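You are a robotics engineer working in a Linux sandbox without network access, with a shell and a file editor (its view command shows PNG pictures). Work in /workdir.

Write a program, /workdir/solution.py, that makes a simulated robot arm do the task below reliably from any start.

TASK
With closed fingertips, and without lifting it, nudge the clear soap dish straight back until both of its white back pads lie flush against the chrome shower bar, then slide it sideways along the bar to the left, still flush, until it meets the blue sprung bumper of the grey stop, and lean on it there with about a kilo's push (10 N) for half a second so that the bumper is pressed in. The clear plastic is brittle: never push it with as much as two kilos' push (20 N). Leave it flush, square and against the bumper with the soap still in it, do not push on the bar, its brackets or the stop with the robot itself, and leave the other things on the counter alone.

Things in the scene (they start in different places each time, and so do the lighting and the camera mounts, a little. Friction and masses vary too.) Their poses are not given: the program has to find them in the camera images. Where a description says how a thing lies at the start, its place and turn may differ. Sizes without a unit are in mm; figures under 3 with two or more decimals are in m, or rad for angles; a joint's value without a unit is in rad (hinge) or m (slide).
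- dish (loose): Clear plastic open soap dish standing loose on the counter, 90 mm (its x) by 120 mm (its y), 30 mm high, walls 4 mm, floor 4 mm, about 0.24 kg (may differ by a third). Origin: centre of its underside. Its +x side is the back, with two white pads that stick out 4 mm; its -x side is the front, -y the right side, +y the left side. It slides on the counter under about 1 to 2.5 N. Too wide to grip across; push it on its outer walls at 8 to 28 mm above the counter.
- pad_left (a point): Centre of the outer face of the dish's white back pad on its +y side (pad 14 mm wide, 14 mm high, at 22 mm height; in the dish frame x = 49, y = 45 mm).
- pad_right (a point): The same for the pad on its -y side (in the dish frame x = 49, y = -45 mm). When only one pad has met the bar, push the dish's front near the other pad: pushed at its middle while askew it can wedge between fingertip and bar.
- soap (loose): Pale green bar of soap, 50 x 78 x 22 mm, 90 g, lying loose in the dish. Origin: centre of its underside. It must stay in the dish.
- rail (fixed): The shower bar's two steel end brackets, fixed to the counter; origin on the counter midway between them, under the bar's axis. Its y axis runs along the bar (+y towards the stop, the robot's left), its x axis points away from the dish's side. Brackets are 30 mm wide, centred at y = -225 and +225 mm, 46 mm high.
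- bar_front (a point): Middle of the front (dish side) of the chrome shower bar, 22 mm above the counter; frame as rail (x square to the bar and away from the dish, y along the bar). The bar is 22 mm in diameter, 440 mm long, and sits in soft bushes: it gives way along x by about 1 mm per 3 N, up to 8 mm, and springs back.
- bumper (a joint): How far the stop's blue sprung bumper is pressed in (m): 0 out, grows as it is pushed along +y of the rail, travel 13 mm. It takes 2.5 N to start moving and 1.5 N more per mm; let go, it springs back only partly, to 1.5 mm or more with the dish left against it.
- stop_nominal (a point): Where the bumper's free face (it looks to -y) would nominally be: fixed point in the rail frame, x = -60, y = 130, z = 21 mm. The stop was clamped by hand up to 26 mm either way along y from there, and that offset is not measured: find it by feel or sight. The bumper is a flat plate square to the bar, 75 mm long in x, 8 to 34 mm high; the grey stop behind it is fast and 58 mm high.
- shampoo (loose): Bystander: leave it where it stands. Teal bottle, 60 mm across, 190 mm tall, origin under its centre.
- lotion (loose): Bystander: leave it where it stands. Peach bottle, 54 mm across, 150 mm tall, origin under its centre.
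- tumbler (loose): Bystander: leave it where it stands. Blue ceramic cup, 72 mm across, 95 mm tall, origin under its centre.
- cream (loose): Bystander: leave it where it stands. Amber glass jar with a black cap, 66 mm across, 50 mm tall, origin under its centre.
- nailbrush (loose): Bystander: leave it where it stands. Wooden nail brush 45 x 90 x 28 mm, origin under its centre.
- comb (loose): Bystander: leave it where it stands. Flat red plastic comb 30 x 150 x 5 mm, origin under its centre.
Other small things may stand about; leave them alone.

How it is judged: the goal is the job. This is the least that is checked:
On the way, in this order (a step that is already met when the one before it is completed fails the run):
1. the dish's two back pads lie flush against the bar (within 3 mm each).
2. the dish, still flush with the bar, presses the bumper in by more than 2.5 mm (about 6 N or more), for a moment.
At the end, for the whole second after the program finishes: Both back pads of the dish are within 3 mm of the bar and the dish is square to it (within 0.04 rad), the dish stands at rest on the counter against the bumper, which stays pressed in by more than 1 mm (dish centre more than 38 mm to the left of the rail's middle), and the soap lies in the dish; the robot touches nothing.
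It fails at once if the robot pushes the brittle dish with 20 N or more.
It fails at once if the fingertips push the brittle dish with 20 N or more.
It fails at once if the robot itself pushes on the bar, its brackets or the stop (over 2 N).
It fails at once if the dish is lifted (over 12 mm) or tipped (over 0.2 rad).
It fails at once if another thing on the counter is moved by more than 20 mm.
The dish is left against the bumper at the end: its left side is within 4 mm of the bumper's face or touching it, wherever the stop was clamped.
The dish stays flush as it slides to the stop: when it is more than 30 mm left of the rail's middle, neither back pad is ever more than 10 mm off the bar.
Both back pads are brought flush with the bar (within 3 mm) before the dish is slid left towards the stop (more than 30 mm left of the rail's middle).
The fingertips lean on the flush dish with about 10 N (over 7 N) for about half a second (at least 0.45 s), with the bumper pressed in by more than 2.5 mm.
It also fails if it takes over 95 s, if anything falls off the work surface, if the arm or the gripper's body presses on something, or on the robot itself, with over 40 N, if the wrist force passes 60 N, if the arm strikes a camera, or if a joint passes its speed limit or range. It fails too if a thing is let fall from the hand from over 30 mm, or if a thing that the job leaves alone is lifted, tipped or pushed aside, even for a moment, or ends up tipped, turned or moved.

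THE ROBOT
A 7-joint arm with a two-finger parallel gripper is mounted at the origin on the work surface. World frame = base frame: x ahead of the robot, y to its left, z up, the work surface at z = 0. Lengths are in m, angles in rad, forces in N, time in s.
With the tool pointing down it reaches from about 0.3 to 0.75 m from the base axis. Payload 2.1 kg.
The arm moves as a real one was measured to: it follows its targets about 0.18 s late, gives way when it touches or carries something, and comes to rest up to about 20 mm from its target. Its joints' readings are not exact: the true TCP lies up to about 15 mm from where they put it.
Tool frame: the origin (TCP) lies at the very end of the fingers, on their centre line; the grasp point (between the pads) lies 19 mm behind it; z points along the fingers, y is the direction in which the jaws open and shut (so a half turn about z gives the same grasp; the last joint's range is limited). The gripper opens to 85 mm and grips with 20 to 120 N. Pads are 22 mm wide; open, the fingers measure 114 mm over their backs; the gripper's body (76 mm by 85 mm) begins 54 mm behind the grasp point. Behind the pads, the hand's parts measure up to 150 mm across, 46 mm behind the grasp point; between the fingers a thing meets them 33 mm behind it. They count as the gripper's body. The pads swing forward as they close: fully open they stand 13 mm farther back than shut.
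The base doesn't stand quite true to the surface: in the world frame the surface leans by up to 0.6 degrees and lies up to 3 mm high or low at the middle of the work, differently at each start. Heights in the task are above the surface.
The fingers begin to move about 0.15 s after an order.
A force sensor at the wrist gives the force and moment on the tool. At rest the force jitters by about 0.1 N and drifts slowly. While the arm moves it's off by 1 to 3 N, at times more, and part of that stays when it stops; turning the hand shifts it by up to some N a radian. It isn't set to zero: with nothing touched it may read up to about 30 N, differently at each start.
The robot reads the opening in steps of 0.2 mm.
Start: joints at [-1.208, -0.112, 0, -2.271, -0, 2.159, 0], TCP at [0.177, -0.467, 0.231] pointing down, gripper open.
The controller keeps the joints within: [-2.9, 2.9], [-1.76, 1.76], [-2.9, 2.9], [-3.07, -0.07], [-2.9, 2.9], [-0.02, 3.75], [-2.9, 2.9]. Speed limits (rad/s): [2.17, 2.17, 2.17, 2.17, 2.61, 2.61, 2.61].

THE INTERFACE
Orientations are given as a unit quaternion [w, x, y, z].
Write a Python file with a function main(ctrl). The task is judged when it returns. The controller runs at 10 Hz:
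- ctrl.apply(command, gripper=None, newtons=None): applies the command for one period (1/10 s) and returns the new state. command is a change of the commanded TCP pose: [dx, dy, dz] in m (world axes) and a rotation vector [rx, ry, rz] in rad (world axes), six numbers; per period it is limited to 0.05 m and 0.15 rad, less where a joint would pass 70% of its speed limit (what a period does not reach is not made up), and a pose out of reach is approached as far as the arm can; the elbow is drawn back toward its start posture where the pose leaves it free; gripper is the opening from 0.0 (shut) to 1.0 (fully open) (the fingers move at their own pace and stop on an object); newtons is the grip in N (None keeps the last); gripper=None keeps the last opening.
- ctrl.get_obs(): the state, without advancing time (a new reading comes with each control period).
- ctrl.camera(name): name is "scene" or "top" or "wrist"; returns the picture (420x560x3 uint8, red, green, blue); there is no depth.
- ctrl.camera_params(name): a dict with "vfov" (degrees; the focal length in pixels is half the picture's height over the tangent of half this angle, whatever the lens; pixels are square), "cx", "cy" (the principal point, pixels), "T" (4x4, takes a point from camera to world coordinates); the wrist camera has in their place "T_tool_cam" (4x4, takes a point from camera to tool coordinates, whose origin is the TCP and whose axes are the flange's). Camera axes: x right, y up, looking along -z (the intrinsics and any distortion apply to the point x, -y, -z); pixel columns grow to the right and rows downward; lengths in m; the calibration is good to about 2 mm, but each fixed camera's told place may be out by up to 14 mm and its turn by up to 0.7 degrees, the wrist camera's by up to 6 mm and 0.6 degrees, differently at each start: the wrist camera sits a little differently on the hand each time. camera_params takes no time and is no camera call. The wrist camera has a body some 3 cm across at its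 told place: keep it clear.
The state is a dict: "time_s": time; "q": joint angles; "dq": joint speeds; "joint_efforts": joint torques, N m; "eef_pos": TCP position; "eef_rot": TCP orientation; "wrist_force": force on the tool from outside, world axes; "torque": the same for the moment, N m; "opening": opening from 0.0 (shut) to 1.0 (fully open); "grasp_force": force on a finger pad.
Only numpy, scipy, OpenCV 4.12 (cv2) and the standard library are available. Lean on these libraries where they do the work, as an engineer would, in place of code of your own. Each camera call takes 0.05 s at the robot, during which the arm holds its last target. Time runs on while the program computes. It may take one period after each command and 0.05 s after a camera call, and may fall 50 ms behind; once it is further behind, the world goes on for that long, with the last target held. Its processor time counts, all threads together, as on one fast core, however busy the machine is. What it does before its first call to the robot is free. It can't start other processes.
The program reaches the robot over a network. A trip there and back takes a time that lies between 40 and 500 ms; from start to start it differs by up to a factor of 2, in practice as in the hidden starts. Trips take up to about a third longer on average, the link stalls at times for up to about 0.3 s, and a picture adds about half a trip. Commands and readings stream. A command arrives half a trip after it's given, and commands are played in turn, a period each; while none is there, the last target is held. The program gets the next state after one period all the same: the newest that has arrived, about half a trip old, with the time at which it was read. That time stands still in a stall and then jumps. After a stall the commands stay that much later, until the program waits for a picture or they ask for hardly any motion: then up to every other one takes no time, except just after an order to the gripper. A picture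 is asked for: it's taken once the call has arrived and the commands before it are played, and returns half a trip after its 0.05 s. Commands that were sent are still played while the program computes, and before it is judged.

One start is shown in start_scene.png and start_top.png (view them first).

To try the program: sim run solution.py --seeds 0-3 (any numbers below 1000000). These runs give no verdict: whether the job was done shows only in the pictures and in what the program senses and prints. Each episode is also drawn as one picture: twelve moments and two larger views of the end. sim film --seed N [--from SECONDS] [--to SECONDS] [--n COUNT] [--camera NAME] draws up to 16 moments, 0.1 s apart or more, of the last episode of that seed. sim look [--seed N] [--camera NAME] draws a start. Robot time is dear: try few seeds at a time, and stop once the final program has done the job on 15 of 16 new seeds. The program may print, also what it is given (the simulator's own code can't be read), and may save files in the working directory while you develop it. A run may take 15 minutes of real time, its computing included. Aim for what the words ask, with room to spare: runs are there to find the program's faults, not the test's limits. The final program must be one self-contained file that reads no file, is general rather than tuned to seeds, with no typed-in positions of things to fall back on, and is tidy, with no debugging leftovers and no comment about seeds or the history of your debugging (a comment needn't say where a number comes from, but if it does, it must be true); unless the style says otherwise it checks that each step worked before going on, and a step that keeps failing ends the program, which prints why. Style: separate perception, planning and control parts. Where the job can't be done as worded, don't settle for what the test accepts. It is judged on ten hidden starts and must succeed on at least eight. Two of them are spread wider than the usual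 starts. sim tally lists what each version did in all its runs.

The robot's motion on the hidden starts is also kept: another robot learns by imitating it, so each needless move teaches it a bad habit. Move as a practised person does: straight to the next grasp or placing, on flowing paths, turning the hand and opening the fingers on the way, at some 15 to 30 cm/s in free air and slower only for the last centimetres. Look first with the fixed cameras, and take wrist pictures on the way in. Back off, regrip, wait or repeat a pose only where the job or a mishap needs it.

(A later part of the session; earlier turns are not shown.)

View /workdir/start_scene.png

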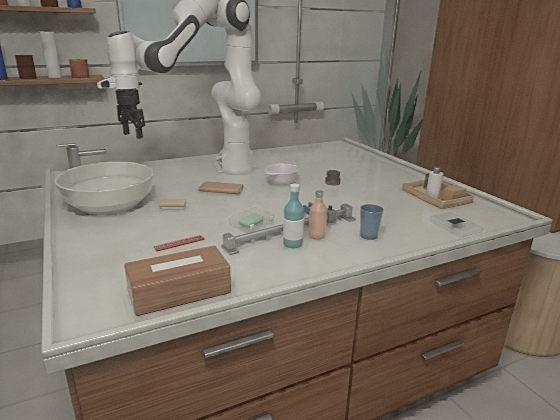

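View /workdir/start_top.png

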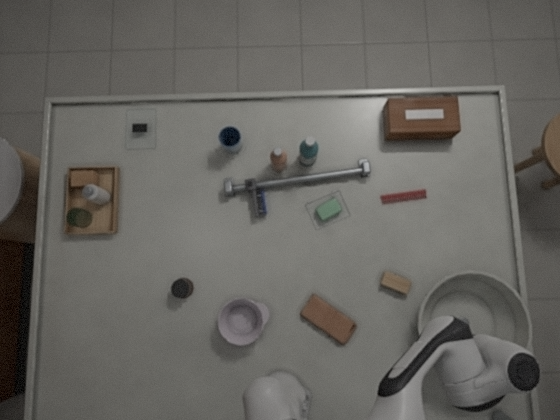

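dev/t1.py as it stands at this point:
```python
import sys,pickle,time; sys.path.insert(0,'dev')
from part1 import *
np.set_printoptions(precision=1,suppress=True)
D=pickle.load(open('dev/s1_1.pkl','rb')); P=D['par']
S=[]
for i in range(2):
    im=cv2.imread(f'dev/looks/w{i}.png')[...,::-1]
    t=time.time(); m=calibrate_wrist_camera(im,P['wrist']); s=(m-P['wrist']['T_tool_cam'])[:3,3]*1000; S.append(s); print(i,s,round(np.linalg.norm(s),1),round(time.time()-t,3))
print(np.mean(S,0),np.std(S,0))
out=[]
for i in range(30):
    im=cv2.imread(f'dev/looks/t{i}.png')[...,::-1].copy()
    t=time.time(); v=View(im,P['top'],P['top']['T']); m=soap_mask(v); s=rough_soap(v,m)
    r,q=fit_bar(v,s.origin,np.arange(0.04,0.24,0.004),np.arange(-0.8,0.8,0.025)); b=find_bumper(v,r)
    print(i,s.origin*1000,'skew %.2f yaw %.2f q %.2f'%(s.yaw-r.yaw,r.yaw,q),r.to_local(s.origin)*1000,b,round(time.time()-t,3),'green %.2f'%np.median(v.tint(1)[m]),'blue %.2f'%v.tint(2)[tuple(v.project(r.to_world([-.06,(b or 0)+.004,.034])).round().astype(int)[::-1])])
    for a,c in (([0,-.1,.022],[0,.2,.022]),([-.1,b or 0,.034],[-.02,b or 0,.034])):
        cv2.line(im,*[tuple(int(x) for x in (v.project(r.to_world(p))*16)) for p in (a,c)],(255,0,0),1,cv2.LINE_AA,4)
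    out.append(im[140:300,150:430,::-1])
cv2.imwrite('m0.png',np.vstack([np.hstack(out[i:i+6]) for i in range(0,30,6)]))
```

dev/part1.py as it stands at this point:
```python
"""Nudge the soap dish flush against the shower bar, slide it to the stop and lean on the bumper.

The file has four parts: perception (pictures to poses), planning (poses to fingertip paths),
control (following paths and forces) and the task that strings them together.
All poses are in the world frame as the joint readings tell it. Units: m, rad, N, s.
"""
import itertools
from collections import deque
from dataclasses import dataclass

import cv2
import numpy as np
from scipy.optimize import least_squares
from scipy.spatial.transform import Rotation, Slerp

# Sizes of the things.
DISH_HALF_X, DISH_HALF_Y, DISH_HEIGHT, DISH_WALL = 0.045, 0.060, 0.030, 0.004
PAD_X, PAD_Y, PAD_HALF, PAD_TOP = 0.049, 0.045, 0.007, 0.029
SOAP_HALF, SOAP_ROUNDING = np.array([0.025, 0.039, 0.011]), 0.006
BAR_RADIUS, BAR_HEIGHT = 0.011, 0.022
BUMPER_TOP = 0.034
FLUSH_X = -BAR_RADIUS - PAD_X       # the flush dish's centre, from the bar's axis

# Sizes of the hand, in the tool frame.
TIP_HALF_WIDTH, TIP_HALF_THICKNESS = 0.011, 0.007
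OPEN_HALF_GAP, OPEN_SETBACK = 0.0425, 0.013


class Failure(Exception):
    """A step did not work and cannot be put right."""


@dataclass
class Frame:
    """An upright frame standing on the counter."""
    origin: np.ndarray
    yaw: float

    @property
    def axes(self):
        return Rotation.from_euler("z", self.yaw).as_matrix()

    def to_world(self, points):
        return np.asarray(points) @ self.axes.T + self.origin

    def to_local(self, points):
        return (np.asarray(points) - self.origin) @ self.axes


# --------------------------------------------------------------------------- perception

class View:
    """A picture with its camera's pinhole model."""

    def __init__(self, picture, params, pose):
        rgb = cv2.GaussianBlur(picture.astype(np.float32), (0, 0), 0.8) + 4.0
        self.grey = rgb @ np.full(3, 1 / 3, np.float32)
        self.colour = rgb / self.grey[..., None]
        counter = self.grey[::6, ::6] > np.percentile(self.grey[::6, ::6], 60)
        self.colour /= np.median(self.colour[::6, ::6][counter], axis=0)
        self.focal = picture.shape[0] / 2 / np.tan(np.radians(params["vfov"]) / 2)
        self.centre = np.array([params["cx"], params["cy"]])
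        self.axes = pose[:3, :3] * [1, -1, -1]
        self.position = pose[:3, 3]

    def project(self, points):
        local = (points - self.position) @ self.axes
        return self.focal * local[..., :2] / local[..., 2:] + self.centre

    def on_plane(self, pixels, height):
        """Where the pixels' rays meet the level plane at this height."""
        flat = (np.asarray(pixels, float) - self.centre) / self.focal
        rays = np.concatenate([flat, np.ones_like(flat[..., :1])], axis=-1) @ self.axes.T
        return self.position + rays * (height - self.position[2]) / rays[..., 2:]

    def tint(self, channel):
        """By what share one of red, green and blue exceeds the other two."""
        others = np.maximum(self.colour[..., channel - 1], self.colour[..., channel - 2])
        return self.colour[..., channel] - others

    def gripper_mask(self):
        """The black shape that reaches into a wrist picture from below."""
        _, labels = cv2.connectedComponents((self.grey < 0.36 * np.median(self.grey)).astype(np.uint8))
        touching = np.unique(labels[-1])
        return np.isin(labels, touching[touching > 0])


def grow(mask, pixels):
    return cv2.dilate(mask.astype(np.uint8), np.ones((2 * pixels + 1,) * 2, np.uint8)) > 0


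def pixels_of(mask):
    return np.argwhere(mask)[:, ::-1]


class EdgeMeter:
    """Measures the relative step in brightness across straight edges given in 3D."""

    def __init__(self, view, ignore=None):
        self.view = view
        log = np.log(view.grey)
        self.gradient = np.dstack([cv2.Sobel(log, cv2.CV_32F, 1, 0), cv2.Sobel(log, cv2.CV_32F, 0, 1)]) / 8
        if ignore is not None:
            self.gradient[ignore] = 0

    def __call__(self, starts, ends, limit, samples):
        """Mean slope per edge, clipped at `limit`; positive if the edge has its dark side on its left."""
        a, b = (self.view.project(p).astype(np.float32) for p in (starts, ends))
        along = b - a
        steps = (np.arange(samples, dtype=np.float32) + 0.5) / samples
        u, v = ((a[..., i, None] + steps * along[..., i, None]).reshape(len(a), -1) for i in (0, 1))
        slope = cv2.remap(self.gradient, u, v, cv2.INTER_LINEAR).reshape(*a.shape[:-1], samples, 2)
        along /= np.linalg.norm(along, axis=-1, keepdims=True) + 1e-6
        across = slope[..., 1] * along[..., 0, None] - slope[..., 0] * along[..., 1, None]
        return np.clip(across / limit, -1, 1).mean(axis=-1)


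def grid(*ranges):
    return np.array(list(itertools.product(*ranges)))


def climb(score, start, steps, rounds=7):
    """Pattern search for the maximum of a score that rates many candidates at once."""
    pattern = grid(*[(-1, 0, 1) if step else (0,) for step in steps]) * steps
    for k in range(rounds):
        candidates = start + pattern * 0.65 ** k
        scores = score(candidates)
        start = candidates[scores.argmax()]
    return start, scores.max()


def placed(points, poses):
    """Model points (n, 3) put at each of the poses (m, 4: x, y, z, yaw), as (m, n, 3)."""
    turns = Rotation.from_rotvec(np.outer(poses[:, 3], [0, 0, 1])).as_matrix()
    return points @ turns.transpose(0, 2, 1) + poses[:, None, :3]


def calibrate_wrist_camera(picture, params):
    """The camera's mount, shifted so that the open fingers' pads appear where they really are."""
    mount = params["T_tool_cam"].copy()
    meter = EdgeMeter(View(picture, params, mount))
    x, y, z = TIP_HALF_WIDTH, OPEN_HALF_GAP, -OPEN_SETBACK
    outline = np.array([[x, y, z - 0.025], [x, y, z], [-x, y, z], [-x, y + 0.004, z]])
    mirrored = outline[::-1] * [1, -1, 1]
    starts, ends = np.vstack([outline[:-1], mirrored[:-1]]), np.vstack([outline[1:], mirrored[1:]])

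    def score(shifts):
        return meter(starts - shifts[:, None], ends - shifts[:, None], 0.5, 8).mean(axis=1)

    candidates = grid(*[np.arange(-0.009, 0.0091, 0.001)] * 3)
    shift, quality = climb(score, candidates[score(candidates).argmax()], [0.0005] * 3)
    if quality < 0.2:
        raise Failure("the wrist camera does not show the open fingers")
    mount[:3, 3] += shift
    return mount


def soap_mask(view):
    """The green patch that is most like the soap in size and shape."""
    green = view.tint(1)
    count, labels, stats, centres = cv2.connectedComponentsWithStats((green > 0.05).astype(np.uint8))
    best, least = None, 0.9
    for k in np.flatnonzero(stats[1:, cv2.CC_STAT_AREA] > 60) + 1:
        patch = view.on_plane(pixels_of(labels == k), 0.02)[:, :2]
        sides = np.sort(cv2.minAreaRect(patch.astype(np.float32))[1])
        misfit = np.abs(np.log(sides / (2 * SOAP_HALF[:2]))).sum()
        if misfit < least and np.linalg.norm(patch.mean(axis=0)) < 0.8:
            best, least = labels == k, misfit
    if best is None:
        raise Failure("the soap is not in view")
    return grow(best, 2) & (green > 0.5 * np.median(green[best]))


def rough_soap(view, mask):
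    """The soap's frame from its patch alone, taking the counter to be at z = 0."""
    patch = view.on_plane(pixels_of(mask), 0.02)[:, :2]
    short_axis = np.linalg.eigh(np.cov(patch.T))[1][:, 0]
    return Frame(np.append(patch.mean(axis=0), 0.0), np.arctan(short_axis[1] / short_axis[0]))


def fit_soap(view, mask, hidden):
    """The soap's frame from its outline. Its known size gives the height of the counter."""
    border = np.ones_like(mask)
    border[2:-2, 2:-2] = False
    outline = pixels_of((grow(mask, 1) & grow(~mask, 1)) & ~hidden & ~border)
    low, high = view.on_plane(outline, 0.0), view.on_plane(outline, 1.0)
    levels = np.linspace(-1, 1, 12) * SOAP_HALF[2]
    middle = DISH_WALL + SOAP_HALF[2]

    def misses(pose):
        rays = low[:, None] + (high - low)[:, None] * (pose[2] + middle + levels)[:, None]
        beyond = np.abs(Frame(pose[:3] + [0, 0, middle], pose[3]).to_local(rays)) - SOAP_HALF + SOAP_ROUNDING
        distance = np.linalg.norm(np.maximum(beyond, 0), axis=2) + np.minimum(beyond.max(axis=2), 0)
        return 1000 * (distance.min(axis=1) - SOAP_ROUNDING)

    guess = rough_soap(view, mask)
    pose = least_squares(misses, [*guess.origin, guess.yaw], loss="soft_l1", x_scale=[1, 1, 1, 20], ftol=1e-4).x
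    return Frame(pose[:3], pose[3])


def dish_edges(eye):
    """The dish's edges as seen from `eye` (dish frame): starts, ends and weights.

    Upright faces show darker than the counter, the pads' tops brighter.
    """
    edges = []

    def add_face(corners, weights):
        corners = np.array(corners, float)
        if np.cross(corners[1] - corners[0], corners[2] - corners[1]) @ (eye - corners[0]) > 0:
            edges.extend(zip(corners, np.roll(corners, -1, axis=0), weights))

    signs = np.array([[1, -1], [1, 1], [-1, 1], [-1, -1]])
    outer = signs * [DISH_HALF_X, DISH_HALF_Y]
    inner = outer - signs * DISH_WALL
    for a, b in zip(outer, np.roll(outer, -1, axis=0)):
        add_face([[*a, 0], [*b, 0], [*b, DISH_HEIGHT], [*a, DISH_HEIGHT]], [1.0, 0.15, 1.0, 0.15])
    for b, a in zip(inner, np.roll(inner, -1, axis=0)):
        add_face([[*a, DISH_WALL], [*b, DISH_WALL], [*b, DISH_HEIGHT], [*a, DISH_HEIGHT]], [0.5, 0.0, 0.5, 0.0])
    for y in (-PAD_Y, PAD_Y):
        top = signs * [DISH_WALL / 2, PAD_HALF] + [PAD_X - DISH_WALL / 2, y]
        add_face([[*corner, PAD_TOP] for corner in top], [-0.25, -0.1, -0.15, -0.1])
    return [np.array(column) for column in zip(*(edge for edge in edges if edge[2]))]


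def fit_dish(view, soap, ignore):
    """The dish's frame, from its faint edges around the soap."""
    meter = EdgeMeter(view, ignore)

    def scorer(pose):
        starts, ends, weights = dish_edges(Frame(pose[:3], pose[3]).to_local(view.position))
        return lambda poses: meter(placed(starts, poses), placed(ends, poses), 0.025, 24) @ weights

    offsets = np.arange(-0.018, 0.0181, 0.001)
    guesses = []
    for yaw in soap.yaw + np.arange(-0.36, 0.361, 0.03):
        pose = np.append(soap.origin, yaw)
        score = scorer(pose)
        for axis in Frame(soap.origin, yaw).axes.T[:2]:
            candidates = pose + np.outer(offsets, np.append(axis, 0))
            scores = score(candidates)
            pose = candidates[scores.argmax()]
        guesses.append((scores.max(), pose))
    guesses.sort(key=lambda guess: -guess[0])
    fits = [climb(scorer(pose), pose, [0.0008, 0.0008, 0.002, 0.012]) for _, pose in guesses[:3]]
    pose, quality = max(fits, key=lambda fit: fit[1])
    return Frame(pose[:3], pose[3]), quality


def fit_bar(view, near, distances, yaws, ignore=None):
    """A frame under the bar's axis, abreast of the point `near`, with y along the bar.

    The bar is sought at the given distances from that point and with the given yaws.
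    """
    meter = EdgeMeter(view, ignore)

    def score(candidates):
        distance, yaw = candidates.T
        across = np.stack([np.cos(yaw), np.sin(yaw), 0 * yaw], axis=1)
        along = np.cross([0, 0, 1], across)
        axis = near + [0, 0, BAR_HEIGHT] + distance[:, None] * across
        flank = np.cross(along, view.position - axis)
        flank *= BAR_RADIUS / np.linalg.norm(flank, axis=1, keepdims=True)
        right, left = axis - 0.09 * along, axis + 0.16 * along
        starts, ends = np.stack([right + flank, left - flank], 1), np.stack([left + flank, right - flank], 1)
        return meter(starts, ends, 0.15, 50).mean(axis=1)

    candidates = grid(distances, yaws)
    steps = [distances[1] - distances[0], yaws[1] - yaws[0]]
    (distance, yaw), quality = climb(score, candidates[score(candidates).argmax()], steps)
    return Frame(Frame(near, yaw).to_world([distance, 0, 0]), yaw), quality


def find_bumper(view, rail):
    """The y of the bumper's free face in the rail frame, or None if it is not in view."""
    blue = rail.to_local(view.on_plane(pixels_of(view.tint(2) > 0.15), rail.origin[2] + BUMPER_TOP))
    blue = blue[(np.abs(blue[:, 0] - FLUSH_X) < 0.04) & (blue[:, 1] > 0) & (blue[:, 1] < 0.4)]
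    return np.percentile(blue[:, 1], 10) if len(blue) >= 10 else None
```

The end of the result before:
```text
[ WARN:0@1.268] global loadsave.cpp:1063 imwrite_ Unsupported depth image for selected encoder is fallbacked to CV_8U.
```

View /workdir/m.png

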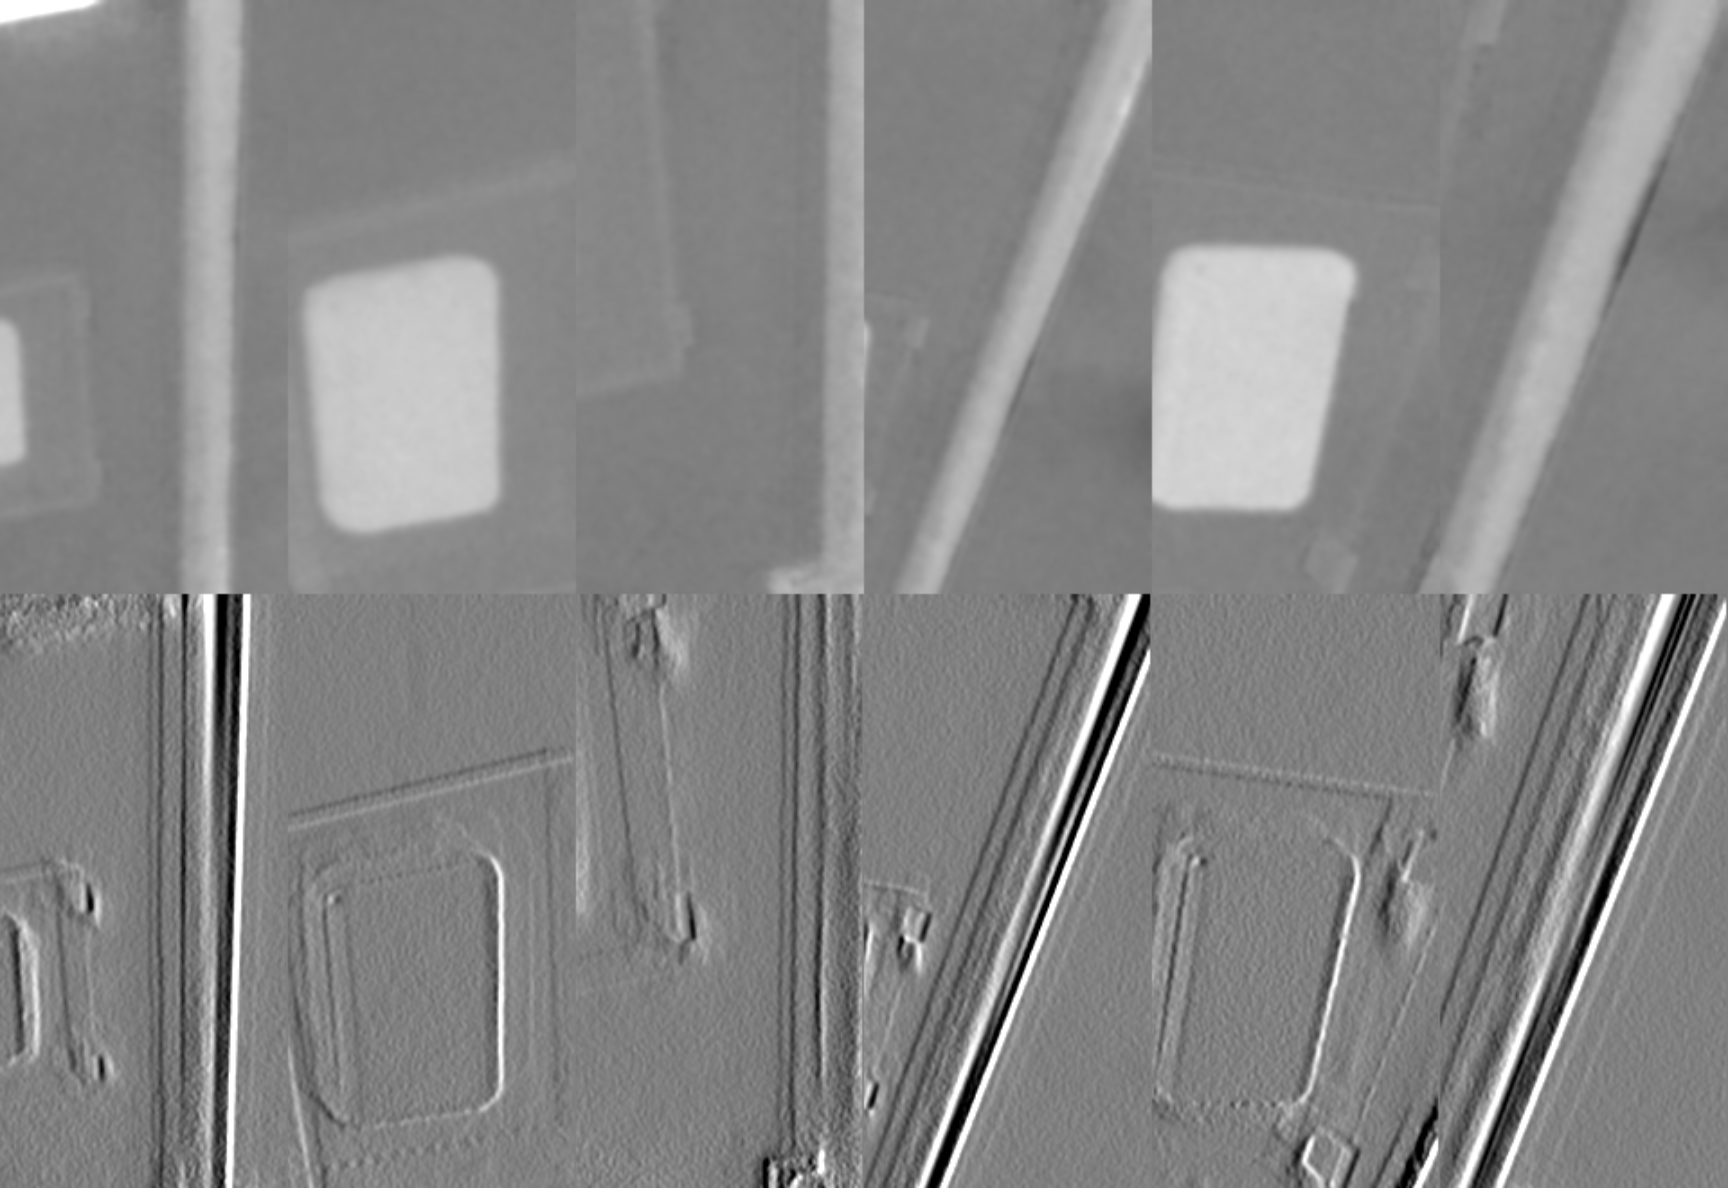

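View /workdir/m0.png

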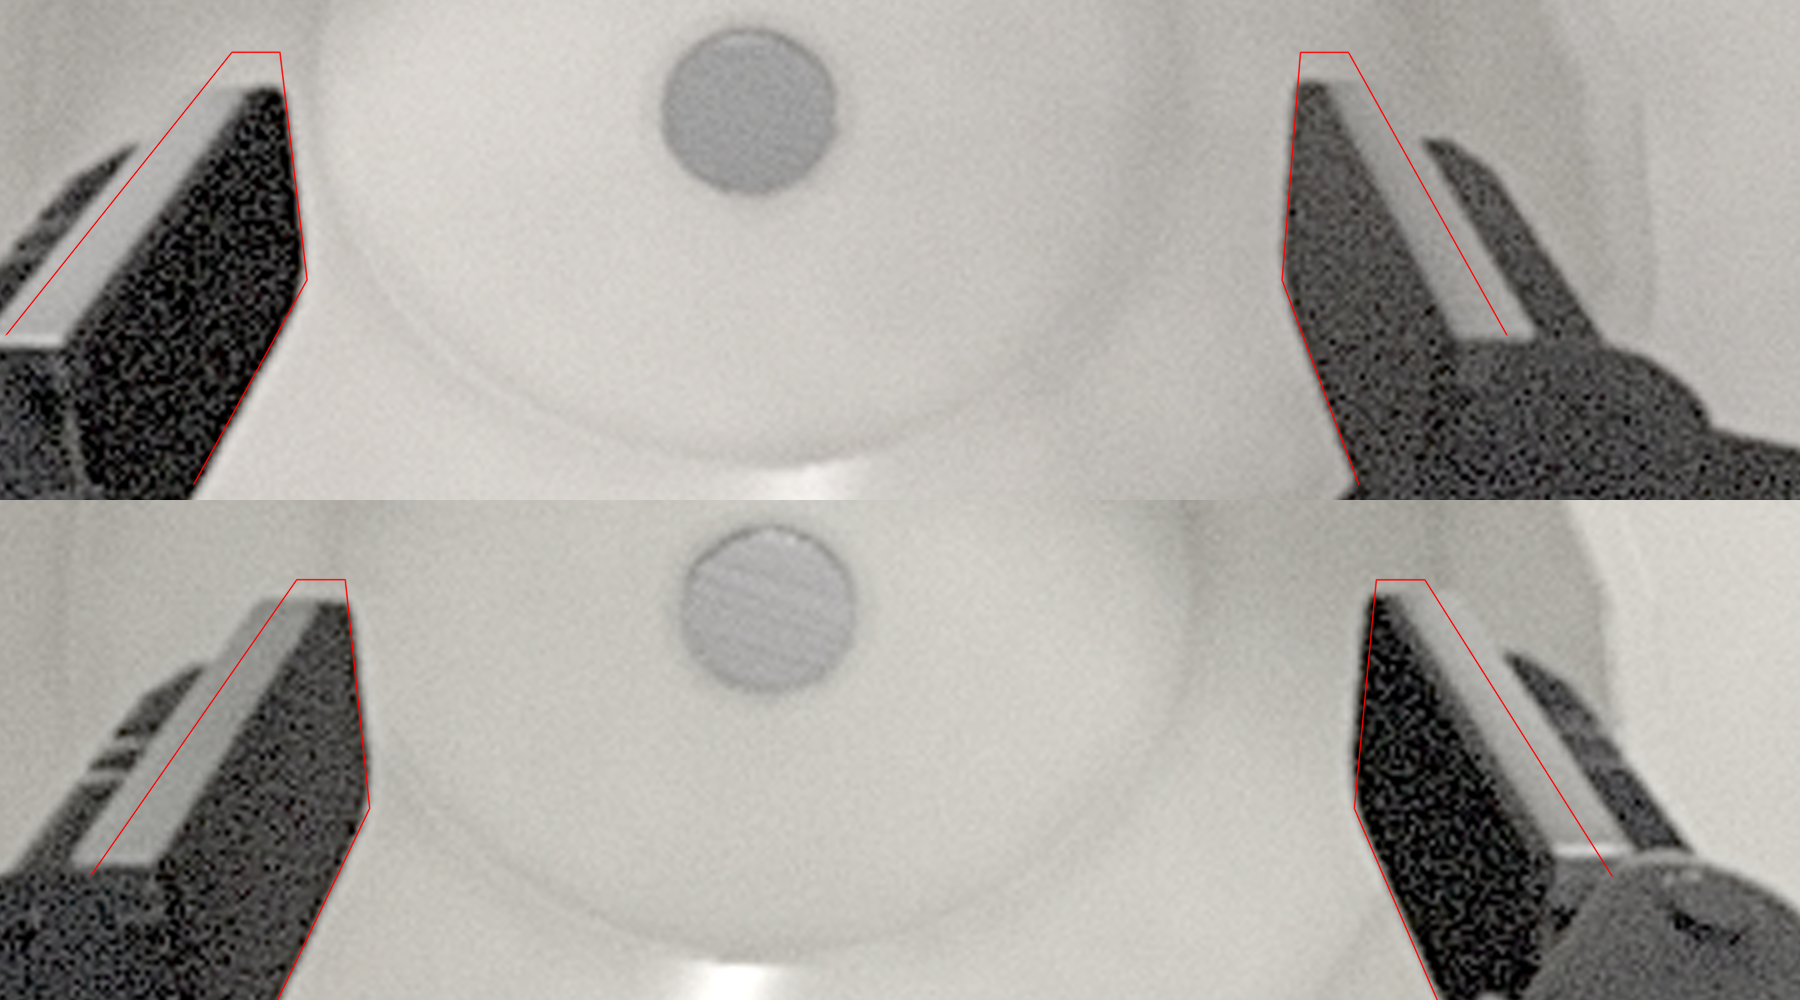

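```bash
cd /workdir; cat > dev/t4.py <<'E'
import sys,pickle,time; sys.path.insert(0,'dev')
import part1
from part1 import *
np.set_printoptions(precision=2,suppress=True)
D=pickle.load(open('dev/s1_1.pkl','rb')); P=D['par']['wrist']
R=[]
for i in range(20):
    im=cv2.imread(f'dev/looks/w{i}.png')[...,::-1]
    m0=calibrate_wrist_camera(im,P); 
    meter=EdgeMeter(View(im,P,P['T_tool_cam']))
    def score(c):
        x=c[:,3]; o=np.zeros((len(c),4,3)); o[:,:,1]=.0425; o[:,:,2]=-.013; o[:,0,2]-=.022; o[:,:2,0]=x[:,None]; o[:,2:,0]=-x[:,None]; o[:,3,1]+=.002
        mi=o[:,::-1]*[1,-1,1]; a=np.concatenate([o[:,:-1],mi[:,:-1]],1); b=np.concatenate([o[:,1:],mi[:,1:]],1)
        return meter(a-c[:,None,:3],b-c[:,None,:3],2,8).mean(1)
    s=np.r_[(m0-P['T_tool_cam'])[:3,3],.0098]; s[0]-=.0012
    for _ in range(3): s,q=climb(score,s,[.0007]*4)
    R.append(s*1000); print(i,s*1000,round(q,2))
print(np.mean(R,0),np.std(R,0))
E
python3 dev/t4.py
```

```text
0 [-3.1   2.25  3.61  9.47] 0.3
1 [-2.26 -3.8   2.86  9.57] 0.29
2 [-4.32  1.03  0.97  9.68] 0.26
3 [0.44 0.5  4.41 9.57] 0.28
4 [ 1.1   0.31 -2.86  9.87] 0.2
5 [ 4.03  1.71 -1.13  9.64] 0.29
6 [-0.14  2.    5.93  9.61] 0.26
7 [ 0.   -1.39  3.21  9.37] 0.35
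8 [-1.37 -1.86  3.2   9.38] 0.36
9 [-0.09  2.6   2.81  9.72] 0.19
10 [-3.49 -3.44 -0.63  9.41] 0.37
11 [-4.49  1.93  0.05  9.35] 0.36
12 [ 1.99 -0.21  5.3   9.41] 0.3
13 [-0.3   3.13  3.72  9.5 ] 0.22
14 [-2.57  1.59  2.52  9.73] 0.18
15 [ 0.98 -5.13  4.83  9.7 ] 0.18
16 [-3.24 -0.8   4.37  9.55] 0.18
17 [ 3.54 -0.72  5.17  9.61] 0.29
18 [-3.4   0.97  5.4   9.38] 0.27
19 [-1.73 -2.75  1.88  9.47] 0.24
[-0.92 -0.1   2.78  9.55] [2.42 2.28 2.35 0.14]
```

```bash
cd /workdir; python3 - <<'E'
s=open('dev/part1.py').read()
s=s.replace("""TIP_HALF_WIDTH, TIP_HALF_THICKNESS = 0.011, 0.007
OPEN_HALF_GAP, OPEN_SETBACK = 0.0425, 0.013
""","""TIP_HALF_WIDTH, TIP_HALF_THICKNESS = 0.011, 0.0145
GRIP_PAD_HALF_WIDTH, OPEN_HALF_GAP, OPEN_SETBACK = 0.0098, 0.0425, 0.013
""")
a=s.index("    def gripper_mask"); b=s.index("def grow")
s=s[:a]+'''    def gripper_mask(self):
        """The black shape that reaches into a wrist picture from below."""
        dark = self.grey < 0.4 * np.median(self.grey)
        dark[:int(self.centre[1])] = False
        _, labels = cv2.connectedComponents(dark.astype(np.uint8))
        return labels == np.bincount(labels[-1], weights=dark[-1]).argmax()


'''+s[b:]
s=s.replace('''"""Measures the relative step in brightness across straight edges given in 3D."""

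    def __init__(self, view, ignore=None):
        self.view = view
        log = np.log(view.grey)
        self.gradient = np.dstack([cv2.Sobel(log, cv2.CV_32F, 1, 0), cv2.Sobel(log, cv2.CV_32F, 0, 1)]) / 8''','''"""Measures how one channel of a view changes across straight edges given in 3D."""

    def __init__(self, view, channel, ignore=None):
        self.view = view
        self.gradient = np.dstack([cv2.Sobel(channel, cv2.CV_32F, 1, 0), cv2.Sobel(channel, cv2.CV_32F, 0, 1)]) / 8''')
s=s.replace("has its dark side on its left","has its low side on its left")
s=s.replace("""    meter = EdgeMeter(View(picture, params, mount))
    x, y, z = TIP_HALF_WIDTH, OPEN_HALF_GAP, -OPEN_SETBACK
    outline = np.array([[x, y, z - 0.025], [x, y, z], [-x, y, z], [-x, y + 0.004, z]])""","""    view = View(picture, params, mount)
    meter = EdgeMeter(view, view.grey / np.median(view.grey))
    x, y, z = GRIP_PAD_HALF_WIDTH, OPEN_HALF_GAP, -OPEN_SETBACK
    outline = np.array([[x, y, z - 0.022], [x, y, z], [-x, y, z], [-x, y + 0.002, z]])""")
s=s.replace("if quality < 0.2:","if quality < 0.15:")
s=s.replace("""    meter = EdgeMeter(view, ignore)

    def scorer""","""    meter = EdgeMeter(view, np.log(view.grey), ignore)

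    def scorer""")
s=s.replace("""    meter = EdgeMeter(view, ignore)

    def score(c""","""    meter = EdgeMeter(view, view.colour[..., 0] - view.colour[..., 2], ignore)

    def score(c""").replace("return meter(starts, ends, 0.15, 50)","return meter(starts, ends, 0.03, 50)")
s=s.replace("""def climb(score, start, steps, rounds=7):""","""def climb(score, start, steps, rounds=9):""").replace("0.65 ** k","0.75 ** k")
s+='''

def find_clutter(view):
    """Points on whatever is coloured or black, taken to be as high as the dish."""
    coloured = np.ptp(view.colour, axis=2) > 0.15
    black = view.grey < 0.4 * np.percentile(view.grey, 70)
    return view.on_plane(pixels_of(coloured | black), 0.02)


@dataclass
class Scene:
    """What is known of the things. The rail frame stands under the bar, anywhere along it."""
    rail: Frame
    dish: Frame
    bumper_y: float
    clutter: np.ndarray

    @property
    def dish_place(self):
        return self.rail.to_local(self.dish.origin)

    @property
    def skew(self):
        return self.dish.yaw - self.rail.yaw

    @property
    def pad_gaps(self):
        pads = self.dish.to_world([[PAD_X, -PAD_Y, 0], [PAD_X, PAD_Y, 0]])
        return -BAR_RADIUS - self.rail.to_local(pads)[:, 0]

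    @property
    def bumper_gap(self):
        return self.bumper_y - self.dish_place[1] - DISH_HALF_Y

    def __str__(self):
        right, left = 1000 * self.pad_gaps
        return (f"pads {left:.1f} and {right:.1f} mm from the bar, skew {self.skew:.3f} rad, "
                f"{1000 * self.bumper_gap:.1f} mm to the bumper")


class Eyes:
    """Finds the things from above, then follows them with the wrist camera.

    The clear dish shows well only at a slant. It is measured against the soap once, from such a
    view, and afterwards followed by the soap that rides in it.
    """

    def __init__(self, ctrl):
        self.ctrl = ctrl
        self.params = ctrl.camera_params("wrist")
        self.mount = calibrate_wrist_camera(ctrl.camera("wrist"), self.params)
        self.dish_in_soap = None

    def survey(self):
        """A rough scene from the top camera, with the soap standing in for the dish."""
        params = self.ctrl.camera_params("top")
        view = View(self.ctrl.camera("top"), params, params["T"])
        soap = rough_soap(view, soap_mask(view))
        rail, quality = fit_bar(view, soap.origin, np.arange(0.04, 0.24, 0.004), np.arange(-0.8, 0.8, 0.025))
        bumper_y = find_bumper(view, rail)
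        print("survey", soap, rail, quality, bumper_y)
        if quality < 0.1 or bumper_y is None:
            raise Failure("the top camera does not show the bar and its bumper")
        clutter = find_clutter(view)
        on_soap = (np.abs(soap.to_local(clutter)[:, :2]) < SOAP_HALF[:2] + 0.012).all(axis=1)
        return Scene(rail, soap, bumper_y, clutter[~on_soap])

    def look(self, scene):
        """The scene brought up to date with a wrist picture."""
        picture = self.ctrl.camera("wrist")
        state = self.ctrl.get_obs()
        hand = np.eye(4)
        hand[:3, :3], hand[:3, 3] = orientation_of(state).as_matrix(), state["eef_pos"]
        view = View(picture, self.params, hand @ self.mount)
        mask, hidden = soap_mask(view), grow(view.gripper_mask(), 4)
        soap = fit_soap(view, mask, hidden)

        shift = np.zeros(3)
        if self.dish_in_soap is None:
            dish, quality = fit_dish(view, soap, hidden | grow(mask, 4))
            print("dish", dish, quality)
            self.dish_in_soap = Frame(soap.to_local(dish.origin) * [1, 1, 0], dish.yaw - soap.yaw)
            shift = soap.origin - scene.dish.origin
        dish = Frame(soap.to_world(self.dish_in_soap.origin), soap.yaw + self.dish_in_soap.yaw)

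        old_rail = Frame(scene.rail.origin + shift, scene.rail.yaw)
        distances = np.arange(-0.02, 0.0201, 0.001) - old_rail.to_local(dish.origin)[0]
        rail, quality = fit_bar(view, dish.origin, distances, old_rail.yaw + np.arange(-0.08, 0.081, 0.008), hidden)
        bumper_y = rail.to_local(old_rail.to_world([FLUSH_X, scene.bumper_y, 0]))[1]
        print("look", soap, rail, quality, bumper_y, find_bumper(view, rail))
        if quality < 0.1:
            raise Failure("the wrist camera does not show the bar")
        return Scene(rail, dish, bumper_y, scene.clutter + shift)


def orientation_of(state):
    return Rotation.from_quat(state["eef_rot"], scalar_first=True)


# --------------------------------------------------------------------------- planning

PERIOD = 0.1
PUSH_HEIGHT, HOP_HEIGHT, LOOK_HEIGHT = 0.014, 0.065, 0.15
STANDOFF = 0.014                    # between fingertip and wall on the way down and up
OVERTRAVEL = 0.06                   # a push's path runs on past its end, since the arm gives way
TILT = 0.09                         # the fingertip leads the hand, so that it alone meets the wall
FAST, BRISK, SLIDE, CREEP = 0.28, 0.16, 0.07, 0.025
FRONT_REACH = DISH_HALF_X + TIP_HALF_THICKNESS
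SIDE_REACH = DISH_HALF_Y + TIP_HALF_WIDTH


@dataclass
class Path:
    """Fingertip positions, one per period, and the hand's orientation, reached after `turn` periods."""
    points: np.ndarray
    orientation: Rotation
    turn: int


def make_path(start, rail, legs, orientation, rounding=0.5, turn=None):
    """A path along legs (end point in the rail frame, speed), smoothed over `rounding` seconds."""
    corners = np.vstack([start, rail.to_world([end for end, _ in legs])])
    lengths = np.linalg.norm(np.diff(corners, axis=0), axis=1)
    times = np.append(0, np.cumsum(lengths / [speed for _, speed in legs]))
    window = np.hanning(round(rounding / PERIOD) + 2)[1:-1]
    ticks = np.arange(1 - len(window), np.ceil(times[-1] / PERIOD) + len(window)) * PERIOD
    points = [np.convolve(np.interp(ticks, times, axis), window / window.sum(), "valid") for axis in corners.T]
    return Path(np.column_stack(points), orientation, turn or len(points[0]) - 1)


def hand_orientation(rail, sideways):
    """Fingers down with the jaws across the bar, which puts the camera on the stop's side."""
    down = Rotation.from_matrix([[0, -1, 0], [-1, 0, 0], [0, 0, -1]])
    tilt = Rotation.from_rotvec([TILT if sideways else 0, -TILT, 0])
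    return Rotation.from_euler("z", rail.yaw) * tilt * down


def plan_approach(start, scene):
    """Across at the start's height, then down to where the wrist camera sees the dish at a slant."""
    above = scene.dish_place + [-FRONT_REACH - STANDOFF, 0.005, LOOK_HEIGHT]
    here = scene.rail.to_local(start)
    halfway = np.append((here[:2] + above[:2]) / 2, here[2])
    return make_path(start, scene.rail, [(halfway, FAST), (above, FAST)], hand_orientation(scene.rail, False), 0.9)


def plan_nudge(start, scene):
    """Down in front of the dish and straight back, on the side of the pad that lags.

    The offset is such that the dish turns square on its way, but no further.
    """
    x, y, _ = scene.dish_place
    travel = max(FLUSH_X - x, 0.005)
    offset = np.clip(0.0036 * abs(scene.skew) / travel - 0.007, 0.0, 0.030) * np.sign(scene.skew)
    wall = scene.rail.to_local(scene.dish.to_world([-DISH_HALF_X, offset, 0]))
    touch_x, y = wall[0] - TIP_HALF_THICKNESS - TIP_HALF_WIDTH * abs(scene.skew), wall[1]
    legs = [([touch_x - STANDOFF, y, HOP_HEIGHT], BRISK),
            ([touch_x - STANDOFF, y, PUSH_HEIGHT], 0.09),
            ([FLUSH_X - FRONT_REACH, y, PUSH_HEIGHT], 0.04),
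            ([FLUSH_X - FRONT_REACH + OVERTRAVEL, y, PUSH_HEIGHT], CREEP)]
    return make_path(start, scene.rail, legs, hand_orientation(scene.rail, False), turn=8)


def side_landing(scene):
    """Where to come down beside the flush dish's right wall, clear of the things on the counter."""
    clutter = scene.rail.to_local(scene.clutter)[:, :2]
    clutter = clutter[clutter[:, 0] < -0.03]
    spots = grid(np.array([-0.024, -0.016, -0.008]) + FLUSH_X,
                 scene.dish_place[1] - SIDE_REACH - np.array([STANDOFF, 0.010, 0.007]))
    beyond = np.abs(clutter - spots[:, None]) - [TIP_HALF_THICKNESS, TIP_HALF_WIDTH]
    room = np.linalg.norm(np.maximum(beyond, 0), axis=2).min(axis=1, initial=0.012)
    if room.max() == 0:
        raise Failure("there is no room for the fingertips beside the dish")
    return spots[room.argmax()]


def plan_hop(start, tip, scene):
    """Off the dish's front, then up and over its corner to above its right side."""
    x, y, _ = scene.rail.to_local(tip)
    legs = [([x - STANDOFF, y, PUSH_HEIGHT], 0.07),
            ([x - STANDOFF, y, HOP_HEIGHT - 0.01], BRISK),
            ([*side_landing(scene), HOP_HEIGHT], BRISK)]
    return make_path(start, scene.rail, legs, hand_orientation(scene.rail, True))


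def plan_slide(start, scene):
    """Down beside the dish and along the bar, edging towards it so that the dish stays flush.

    Pushed in front of its middle the dish keeps its left pad on the bar; the fingertip's drag
    keeps the right one there.
    """
    x, y = side_landing(scene)
    end_y = scene.bumper_y - DISH_HALF_Y - SIDE_REACH
    drift = 0.10 * max(end_y - y, 0)
    legs = [([x, y, HOP_HEIGHT - 0.01], BRISK),
            ([x, y, PUSH_HEIGHT], 0.08),
            ([x, y + STANDOFF, PUSH_HEIGHT], 0.04),
            ([x + drift, max(end_y, y + STANDOFF), PUSH_HEIGHT], SLIDE),
            ([x + drift + 0.05 * OVERTRAVEL, end_y + OVERTRAVEL, PUSH_HEIGHT], CREEP)]
    return make_path(start, scene.rail, legs, hand_orientation(scene.rail, True), turn=4)


def plan_withdrawal(start, tip, scene):
    """Ease off the dish, then rise to where the wrist camera sees dish, bar and bumper."""
    x, y, _ = scene.rail.to_local(tip)
    legs = [([x, y - STANDOFF, PUSH_HEIGHT], 0.05),
            ([x, y - STANDOFF, HOP_HEIGHT], BRISK),
            ([x - 0.02, y + 0.02, LOOK_HEIGHT - 0.02], BRISK)]
    return make_path(start, scene.rail, legs, hand_orientation(scene.rail, True))


# --------------------------------------------------------------------------- control

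TRIM_RATE = 2.0                     # 1/s: how fast a miss of the path is trimmed out
FORCE_RATE = 0.004                  # m/s per N of force error
FIRM_FORCE, BUMP_FORCE, ABORT_FORCE = 4.5, 5.0, 15.0


class Arm:
    """Moves the fingertip along paths.

    The command is a reference point on the path plus a trim that makes up for the arm's friction
    and give. Only the miss across the path is trimmed, so the link's delay does not disturb it.
    """

    def __init__(self, ctrl):
        self.ctrl = ctrl
        self.state = ctrl.get_obs()
        self.reference = self.tip.copy()
        self.trim = np.zeros(3)
        self.commanded = self.tip.copy()
        self.orientation = orientation_of(self.state)
        self.fresh = True
        self.unloaded = deque([self.state["wrist_force"]], maxlen=9)

    @property
    def tip(self):
        return self.state["eef_pos"]

    @property
    def force(self):
        """The force with which the fingertips push."""
        return np.median(self.unloaded, axis=0) - self.state["wrist_force"]

    def command(self, reference, orientation):
        target = reference + self.trim
        turn = (orientation * self.orientation.inv()).as_rotvec()
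        state = self.ctrl.apply(np.append(target - self.commanded, turn), gripper=0.0)
        self.fresh = state["time_s"] > self.state["time_s"]
        self.state, self.reference, self.commanded, self.orientation = state, reference, target, orientation

    def trim_towards(self, points):
        """Trim out part of the fingertip's distance from this stretch of path."""
        if self.fresh and len(points) > 1:
            steps = np.diff(points, axis=0)
            shares = ((self.tip - points[:-1]) * steps).sum(axis=1) / ((steps ** 2).sum(axis=1) + 1e-12)
            misses = points[:-1] + shares.clip(0, 1)[:, None] * steps - self.tip
            miss = misses[np.linalg.norm(misses, axis=1).argmin()]
            self.trim = np.clip(self.trim + TRIM_RATE * PERIOD * miss, -0.02, 0.02)

    def turning(self, path):
        """The hand's orientation as a function of the progress along the path."""
        slerp = Slerp([0, 1], Rotation.concatenate([self.orientation, path.orientation]))
        return lambda phase: slerp(0.5 - 0.5 * np.cos(np.pi * min(phase / path.turn, 1)))

    def move(self, path):
        """Follow a path through free air and come to rest at its end."""
        orientation_at = self.turning(path)
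        for k in range(1, len(path.points)):
            self.trim_towards(path.points[:k + 1])
            self.command(path.points[k], orientation_at(k))
        for _ in range(12):
            if self.fresh and np.abs(self.state["dq"]).max() < 0.04:
                break
            self.command(self.reference, self.orientation)
        self.unloaded = deque([self.state["wrist_force"]], maxlen=9)
        if np.linalg.norm(self.tip - self.reference) > 0.03:
            raise Failure("the arm did not get where it was sent")

    def push(self, path, wanted, enough, duration):
        """Follow a path down and into contact, then bear on with the force `wanted`.

        True once the force along the path's end has been over `enough` for `duration`.
        False if the fingertips came down on something, or the path ended with nothing met.
        """
        points, orientation_at = path.points, self.turning(path)
        heading = points[-1] - points[-4]
        heading /= np.linalg.norm(heading)
        phase, since = 0.0, None
        for _ in range(len(points) + 50):
            force, now = self.force, self.state["time_s"]
            descending = self.tip[2] > points[-1, 2] + 0.005 and phase < len(points) / 2
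            if np.linalg.norm(force) > ABORT_FORCE or -force[2] > BUMP_FORCE or phase >= len(points) - 1:
                return False
            if descending and self.fresh:
                self.unloaded.append(self.state["wrist_force"])

            since = (since or now) if force @ heading > enough else None
            if since and now - since >= duration:
                return True

            k = int(phase)
            if force @ heading < FIRM_FORCE:
                self.trim_towards(points[:k + 2])
                phase += 1
            elif self.fresh:
                correction = FORCE_RATE * PERIOD * (wanted - force)
                self.trim = self.trim + 0.5 * (correction - correction @ heading * heading)
                phase += np.clip(correction @ heading / np.linalg.norm(points[k + 1] - points[k]), -1, 1)
            reference = np.array([np.interp(phase, np.arange(len(points)), axis) for axis in points.T])
            self.command(reference, orientation_at(phase))
        return False


# --------------------------------------------------------------------------- task

def main(ctrl):
    eyes = Eyes(ctrl)
    scene = eyes.survey()
    arm = Arm(ctrl)
    arm.move(plan_approach(arm.reference, scene))
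    scene = eyes.look(scene)
    print(scene)
    ok = arm.push(plan_nudge(arm.reference, scene), scene.rail.axes @ [7.0, 0, -0.3], 5.5, 0.1)
    print("nudge", ok, scene.rail.to_local(arm.tip), arm.force)
    arm.move(plan_hop(arm.reference, arm.tip, scene))
    scene = eyes.look(scene)
    print(scene)
    ok = arm.push(plan_slide(arm.reference, scene), scene.rail.axes @ [1.5, 10.5, -0.5], 9.0, 0.4)
    print("lean", ok, scene.rail.to_local(arm.tip), arm.force)
    arm.move(plan_withdrawal(arm.reference, arm.tip, scene))
    scene = eyes.look(scene)
    print(scene)
    return arm, scene
'''
open('solution.py','w').write(s)
E
cat > dev/rec.py <<'E'

_main=main
TOUCH=__TOUCH__
def main(ctrl):
    import pickle,traceback
    np.set_printoptions(precision=4,suppress=True)
    D={'log':[],'pics':[],'par':{n:ctrl.camera_params(n) for n in ['top','scene','wrist']},'ref':[],'push':[]}
    class Rec:
        def __getattr__(s,n): return getattr(ctrl,n)
        def camera(s,n):
            o0=ctrl.get_obs(); im=ctrl.camera(n); D['pics'].append((n,len(D['log']),im,o0,ctrl.get_obs())); return im
        def apply(s,c,**k):
            o=ctrl.apply(c,**k); D['log'].append((np.array(c),o)); return o
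    S={}
    oc=Arm.command
    def command(self,r,o):
        oc(self,r,o); S['arm']=self; D['ref'].append((r.copy(),self.trim.copy(),self.force,o.as_quat()))
    Arm.command=command
    ol=Eyes.look; D['scenes']=[]
    def look(self,*a,**k):
        sc=ol(self,*a,**k); S['scene']=sc; D['scenes'].append((len(D['log']),sc.rail.origin,sc.rail.yaw,sc.dish.origin,sc.dish.yaw,sc.bumper_y)); return sc
    Eyes.look=look
    try:
        _main(Rec())
        D['end']=len(D['log'])
        if TOUCH:
            arm,sc=S['arm'],S['scene']
            p=sc.dish_place+[-0.01,-0.11,0]
            arm.move(make_path(arm.reference,sc.rail,[(p+[0,0,.07],.15),(p+[0,0,.015],.08)],hand_orientation(sc.rail,False)))
            for i in range(60):
                arm.command(arm.reference-[0,0,.0008],arm.orientation)
                if -arm.force[2]>3: break
            print('TOUCH z',arm.tip[2],'vision',[round(s[3][2],4) for s in D['scenes']],arm.force); D['touch']=arm.tip[2]
            for i in range(6): arm.command(arm.reference+[0,0,.006],arm.orientation)
    except Exception: traceback.print_exc()
    key=int(D['pics'][0][2].astype(np.int64).sum())
    print('key',key); pickle.dump(D,open(f'/workdir/dev/rec/{key}.pkl','wb'))
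E
cat > dev/run.sh <<'E'
#!/bin/bash
# usage: run.sh seeds touch
cd /workdir; mkdir -p dev/rec
(cat solution.py; sed "s/__TOUCH__/${2:-0}/" dev/rec.py) > dev/devrun.py
sim run dev/devrun.py --seeds $1 | tee dev/last.txt
python3 - <<'P'
import re,os
t=open('dev/last.txt').read()
for m in re.finditer(r'seed (\d+): .*?key (\d+)',t,re.S): os.replace(f'dev/rec/{m[2]}.pkl',f'dev/rec/s{m[1]}.pkl')
P
E
chmod +x dev/run.sh
sed -i 's/^from part1 import/sys.path.insert(0,"."); from solution import/' dev/t1.py dev/t2.py; sed -i 's/range(2):\n    im/range(20):/' dev/t1.py; python3 dev/t1.py | cut -c1-110; python3 dev/t2.py
```

```text
0 [-3.4  2.1  2.8] 4.9 0.126
1 [-2.8 -3.8  1.9] 5.1 0.123
[-3.1 -0.9  2.3] [0.3 3.  0.4]
0 [ 511.2 -122.9    0. ] skew 0.15 yaw -0.21 q 0.39 [-88.  -0.   0.] 0.21574413344999394 0.132 green 0.11 blue
1 [480.7  44.6   0. ] skew 0.02 yaw 0.19 q 0.43 [-113.2    0.     0. ] 0.1661128735726351 0.073 green 0.11 blu
2 [ 565.  -173.8    0. ] skew -0.89 yaw 0.52 q 0.16 [-215.   -0.    0.] 0.1602893389603098 0.105 green 0.13 bl
3 [ 609.5 -189.     0. ] skew -0.12 yaw 0.23 q 0.33 [-236.   -0.    0.] 0.05741651174145838 0.074 green 0.11 b
4 [ 502.1 -140.4    0. ] skew 0.18 yaw -0.20 q 0.33 [-105.8    0.     0. ] 0.1824704245273348 0.052 green 0.12
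5 [511.2   8.    0. ] skew -0.27 yaw -0.09 q 0.30 [-100.    0.    0.] 0.19509760524027775 0.075 green 0.13 blu
6 [465.4 -38.6   0. ] skew -0.06 yaw -0.07 q 0.28 [-105.7   -0.     0. ] 0.23023450091537784 0.086 green 0.11 
7 [572.7 -52.7   0. ] skew -0.56 yaw 0.51 q 0.35 [-212.4   -0.     0. ] 0.1725204080400226 0.076 green 0.10 bl
8 [510.6 -50.8   0. ] skew -0.33 yaw 0.07 q 0.38 [-109.1    0.     0. ] 0.2423031351195923 0.067 green 0.14 bl
9 [491.9 -89.3   0. ] skew -0.41 yaw 0.11 q 0.21 [-90.9  -0.    0. ] 0.18992829684047635 0.075 green 0.13 blue
10 [ 553.3 -110.3    0. ] skew 0.01 yaw -0.18 q 0.42 [-105.2    0.     0. ] 0.18947149833320234 0.082 green 0.
11 [ 401.7 -220.9    0. ] skew 0.33 yaw -0.21 q 0.19 [-87.7  -0.    0. ] 0.23202469291991984 0.064 green 0.12 
12 [573.3 -10.2   0. ] skew -0.12 yaw 0.12 q 0.16 [-193.7    0.     0. ] 0.17026272422923147 0.079 green 0.13 
13 [482.9 -23.2   0. ] skew 0.13 yaw -0.10 q 0.16 [-84.   0.   0.] 0.18045431198370376 0.067 green 0.12 blue 0
14 [ 615. -157.    0.] skew 0.03 yaw 0.11 q 0.27 [-102.6   -0.     0. ] 0.19386609762701185 0.067 green 0.13 b
15 [ 508.8 -147.5    0. ] skew 0.00 yaw -0.21 q 0.31 [-104.7   -0.     0. ] 0.19070948405780103 0.078 green 0.
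16 [ 458.  -153.3    0. ] skew -0.35 yaw -0.05 q 0.27 [-109.5    0.     0. ] 0.18859050483502626 0.066 green 0
17 [ 421.3 -214.1    0. ] skew 0.01 yaw -0.09 q 0.20 [-115.4    0.     0. ] 0.20993095318850075 0.066 green 0.
18 [518.6 -13.3   0. ] skew 0.10 yaw -0.20 q 0.40 [-106.7   -0.     0. ] 0.2219325586389011 0.068 green 0.14 b
19 [432.1  86.1   0. ] skew -0.11 yaw -0.19 q 0.13 [-86.8   0.    0. ] 0.1693576781531774 0.084 green 0.10 blu
20 [ 437.5 -147.7    0. ] skew 0.06 yaw -0.01 q 0.26 [-114.8   -0.     0. ] 0.24021860103784073 0.067 green 0.
21 [558.7 -96.4   0. ] skew 0.44 yaw -0.17 q 0.32 [-88.   0.   0.] 0.23243559149398715 0.059 green 0.10 blue 0
22 [486.3 -89.2   0. ] skew -0.28 yaw 0.05 q 0.46 [-91.4   0.    0. ] 0.17734470987381687 0.051 green 0.11 blu
23 [550.6 -24.5   0. ] skew -0.56 yaw 0.38 q 0.32 [-230.9   -0.     0. ] 0.17428753063065688 0.052 green 0.13 
24 [ 607.6 -102.4    0. ] skew 0.09 yaw 0.12 q 0.33 [-222.3    0.     0. ] None 0.053 green 0.13 blue -0.02
25 [ 547.9 -203.6    0. ] skew -0.23 yaw -0.04 q 0.30 [-116.   -0.    0.] 0.13953044646475374 0.059 green 0.08
26 [ 497.2 -194.9    0. ] skew 0.23 yaw 0.04 q 0.29 [-106.5    0.     0. ] 0.21605559716847614 0.049 green 0.1
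27 [ 488.2 -265.9    0. ] skew -0.03 yaw -0.11 q 0.29 [-90.5  -0.    0. ] 0.27846045122816265 0.056 green 0.13
28 [459.3  66.9   0. ] skew 0.13 yaw -0.20 q 0.14 [-102.8    0.     0. ] 0.15383947689113994 0.069 green 0.13 
29 [ 589.6 -108.4    0. ] skew -0.16 yaw -0.09 q 0.59 [-119.6   -0.     0. ] 0.1982179239270899 0.05 green 0.1
top [466.4  73.3   0. ] 0.18205986022949305 0.11368328857421867
a soap [488.4  45.7  -4.5] 0.177 dish [494.6  46.3   2.9] 0.223 q 5.19 bar [-111.3   -0.6    7.4] 0.203 q 0.25 [ 43.7 102.7 151.4  21.6]
b soap [489.2  47.6  -3.2] 0.177 dish [494.7  49.2   4.2] 0.227 q 5.02 bar [-114.     0.5    7.4] 0.213 q 0.04 [ 28.2  78.2 192.3  19.8]
c soap [489.8  49.4  -2.1] 0.179 dish [494.6  50.8   1.5] 0.227 q 3.12 bar [-75.9   1.1   3.7] 0.081 q 0.00 [ 36.1  97.5 197.8  19.6]
d soap [488.3  51.1  -1.7] 0.184 dish [494.1  50.7  -0.6] 0.223 q 3.82 bar [-74.2  -0.9   1.1] 0.072 q 0.00 [ 20.3 124.2 182.6  20.8]
e soap [483.9  50.5  -1.7] 0.180 dish [474.8  39.    0.8] 0.197 q 0.71 bar [-130.5   -9.4    2.6] 0.211 q 0.04 [ 42.8 138.3 162.5  23. ]
top [ 511.4 -122.4    0. ] -0.21093940734863234 0.08759954833984372
a soap [ 511.1 -134.6   -2.9] -0.038 dish [ 501.9 -135.8    4.5] -0.157 q 5.37 bar [-98.   -2.8   7.4] -0.178 q 0.32 [ 22.   85.4 188.9  19. ]
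b soap [ 512.6 -132.7   -1.5] -0.037 dish [ 502.9 -133.7    5.9] -0.143 q 5.17 bar [-100.    -2.7    7.4] -0.171 q 0.23 [ 29.1  90.1 175.8  16.3]
c soap [ 514.5 -131.    -0.6] -0.037 dish [ 505.4 -132.4   -3.5] -0.157 q 3.85 bar [-99.   -2.7  -2.9] -0.151 q 0.05 [ 33.1 139.2 169.8  21.9]
d soap [ 513.1 -129.5   -0.2] -0.035 dish [ 502.3 -128.     6.6] -0.156 q 3.39 bar [-101.9   -0.4    6.8] -0.174 q 0.03 [ 30.5 131.8 194.7  17.7]
e soap [ 507.9 -130.4   -0.8] -0.039 dish [ 494.5 -138.9    0.9] -0.149 q 1.75 bar [-102.1  -10.7    1.7] -0.175 q 0.12 [ 37.   89.9 170.1  18.1]
```

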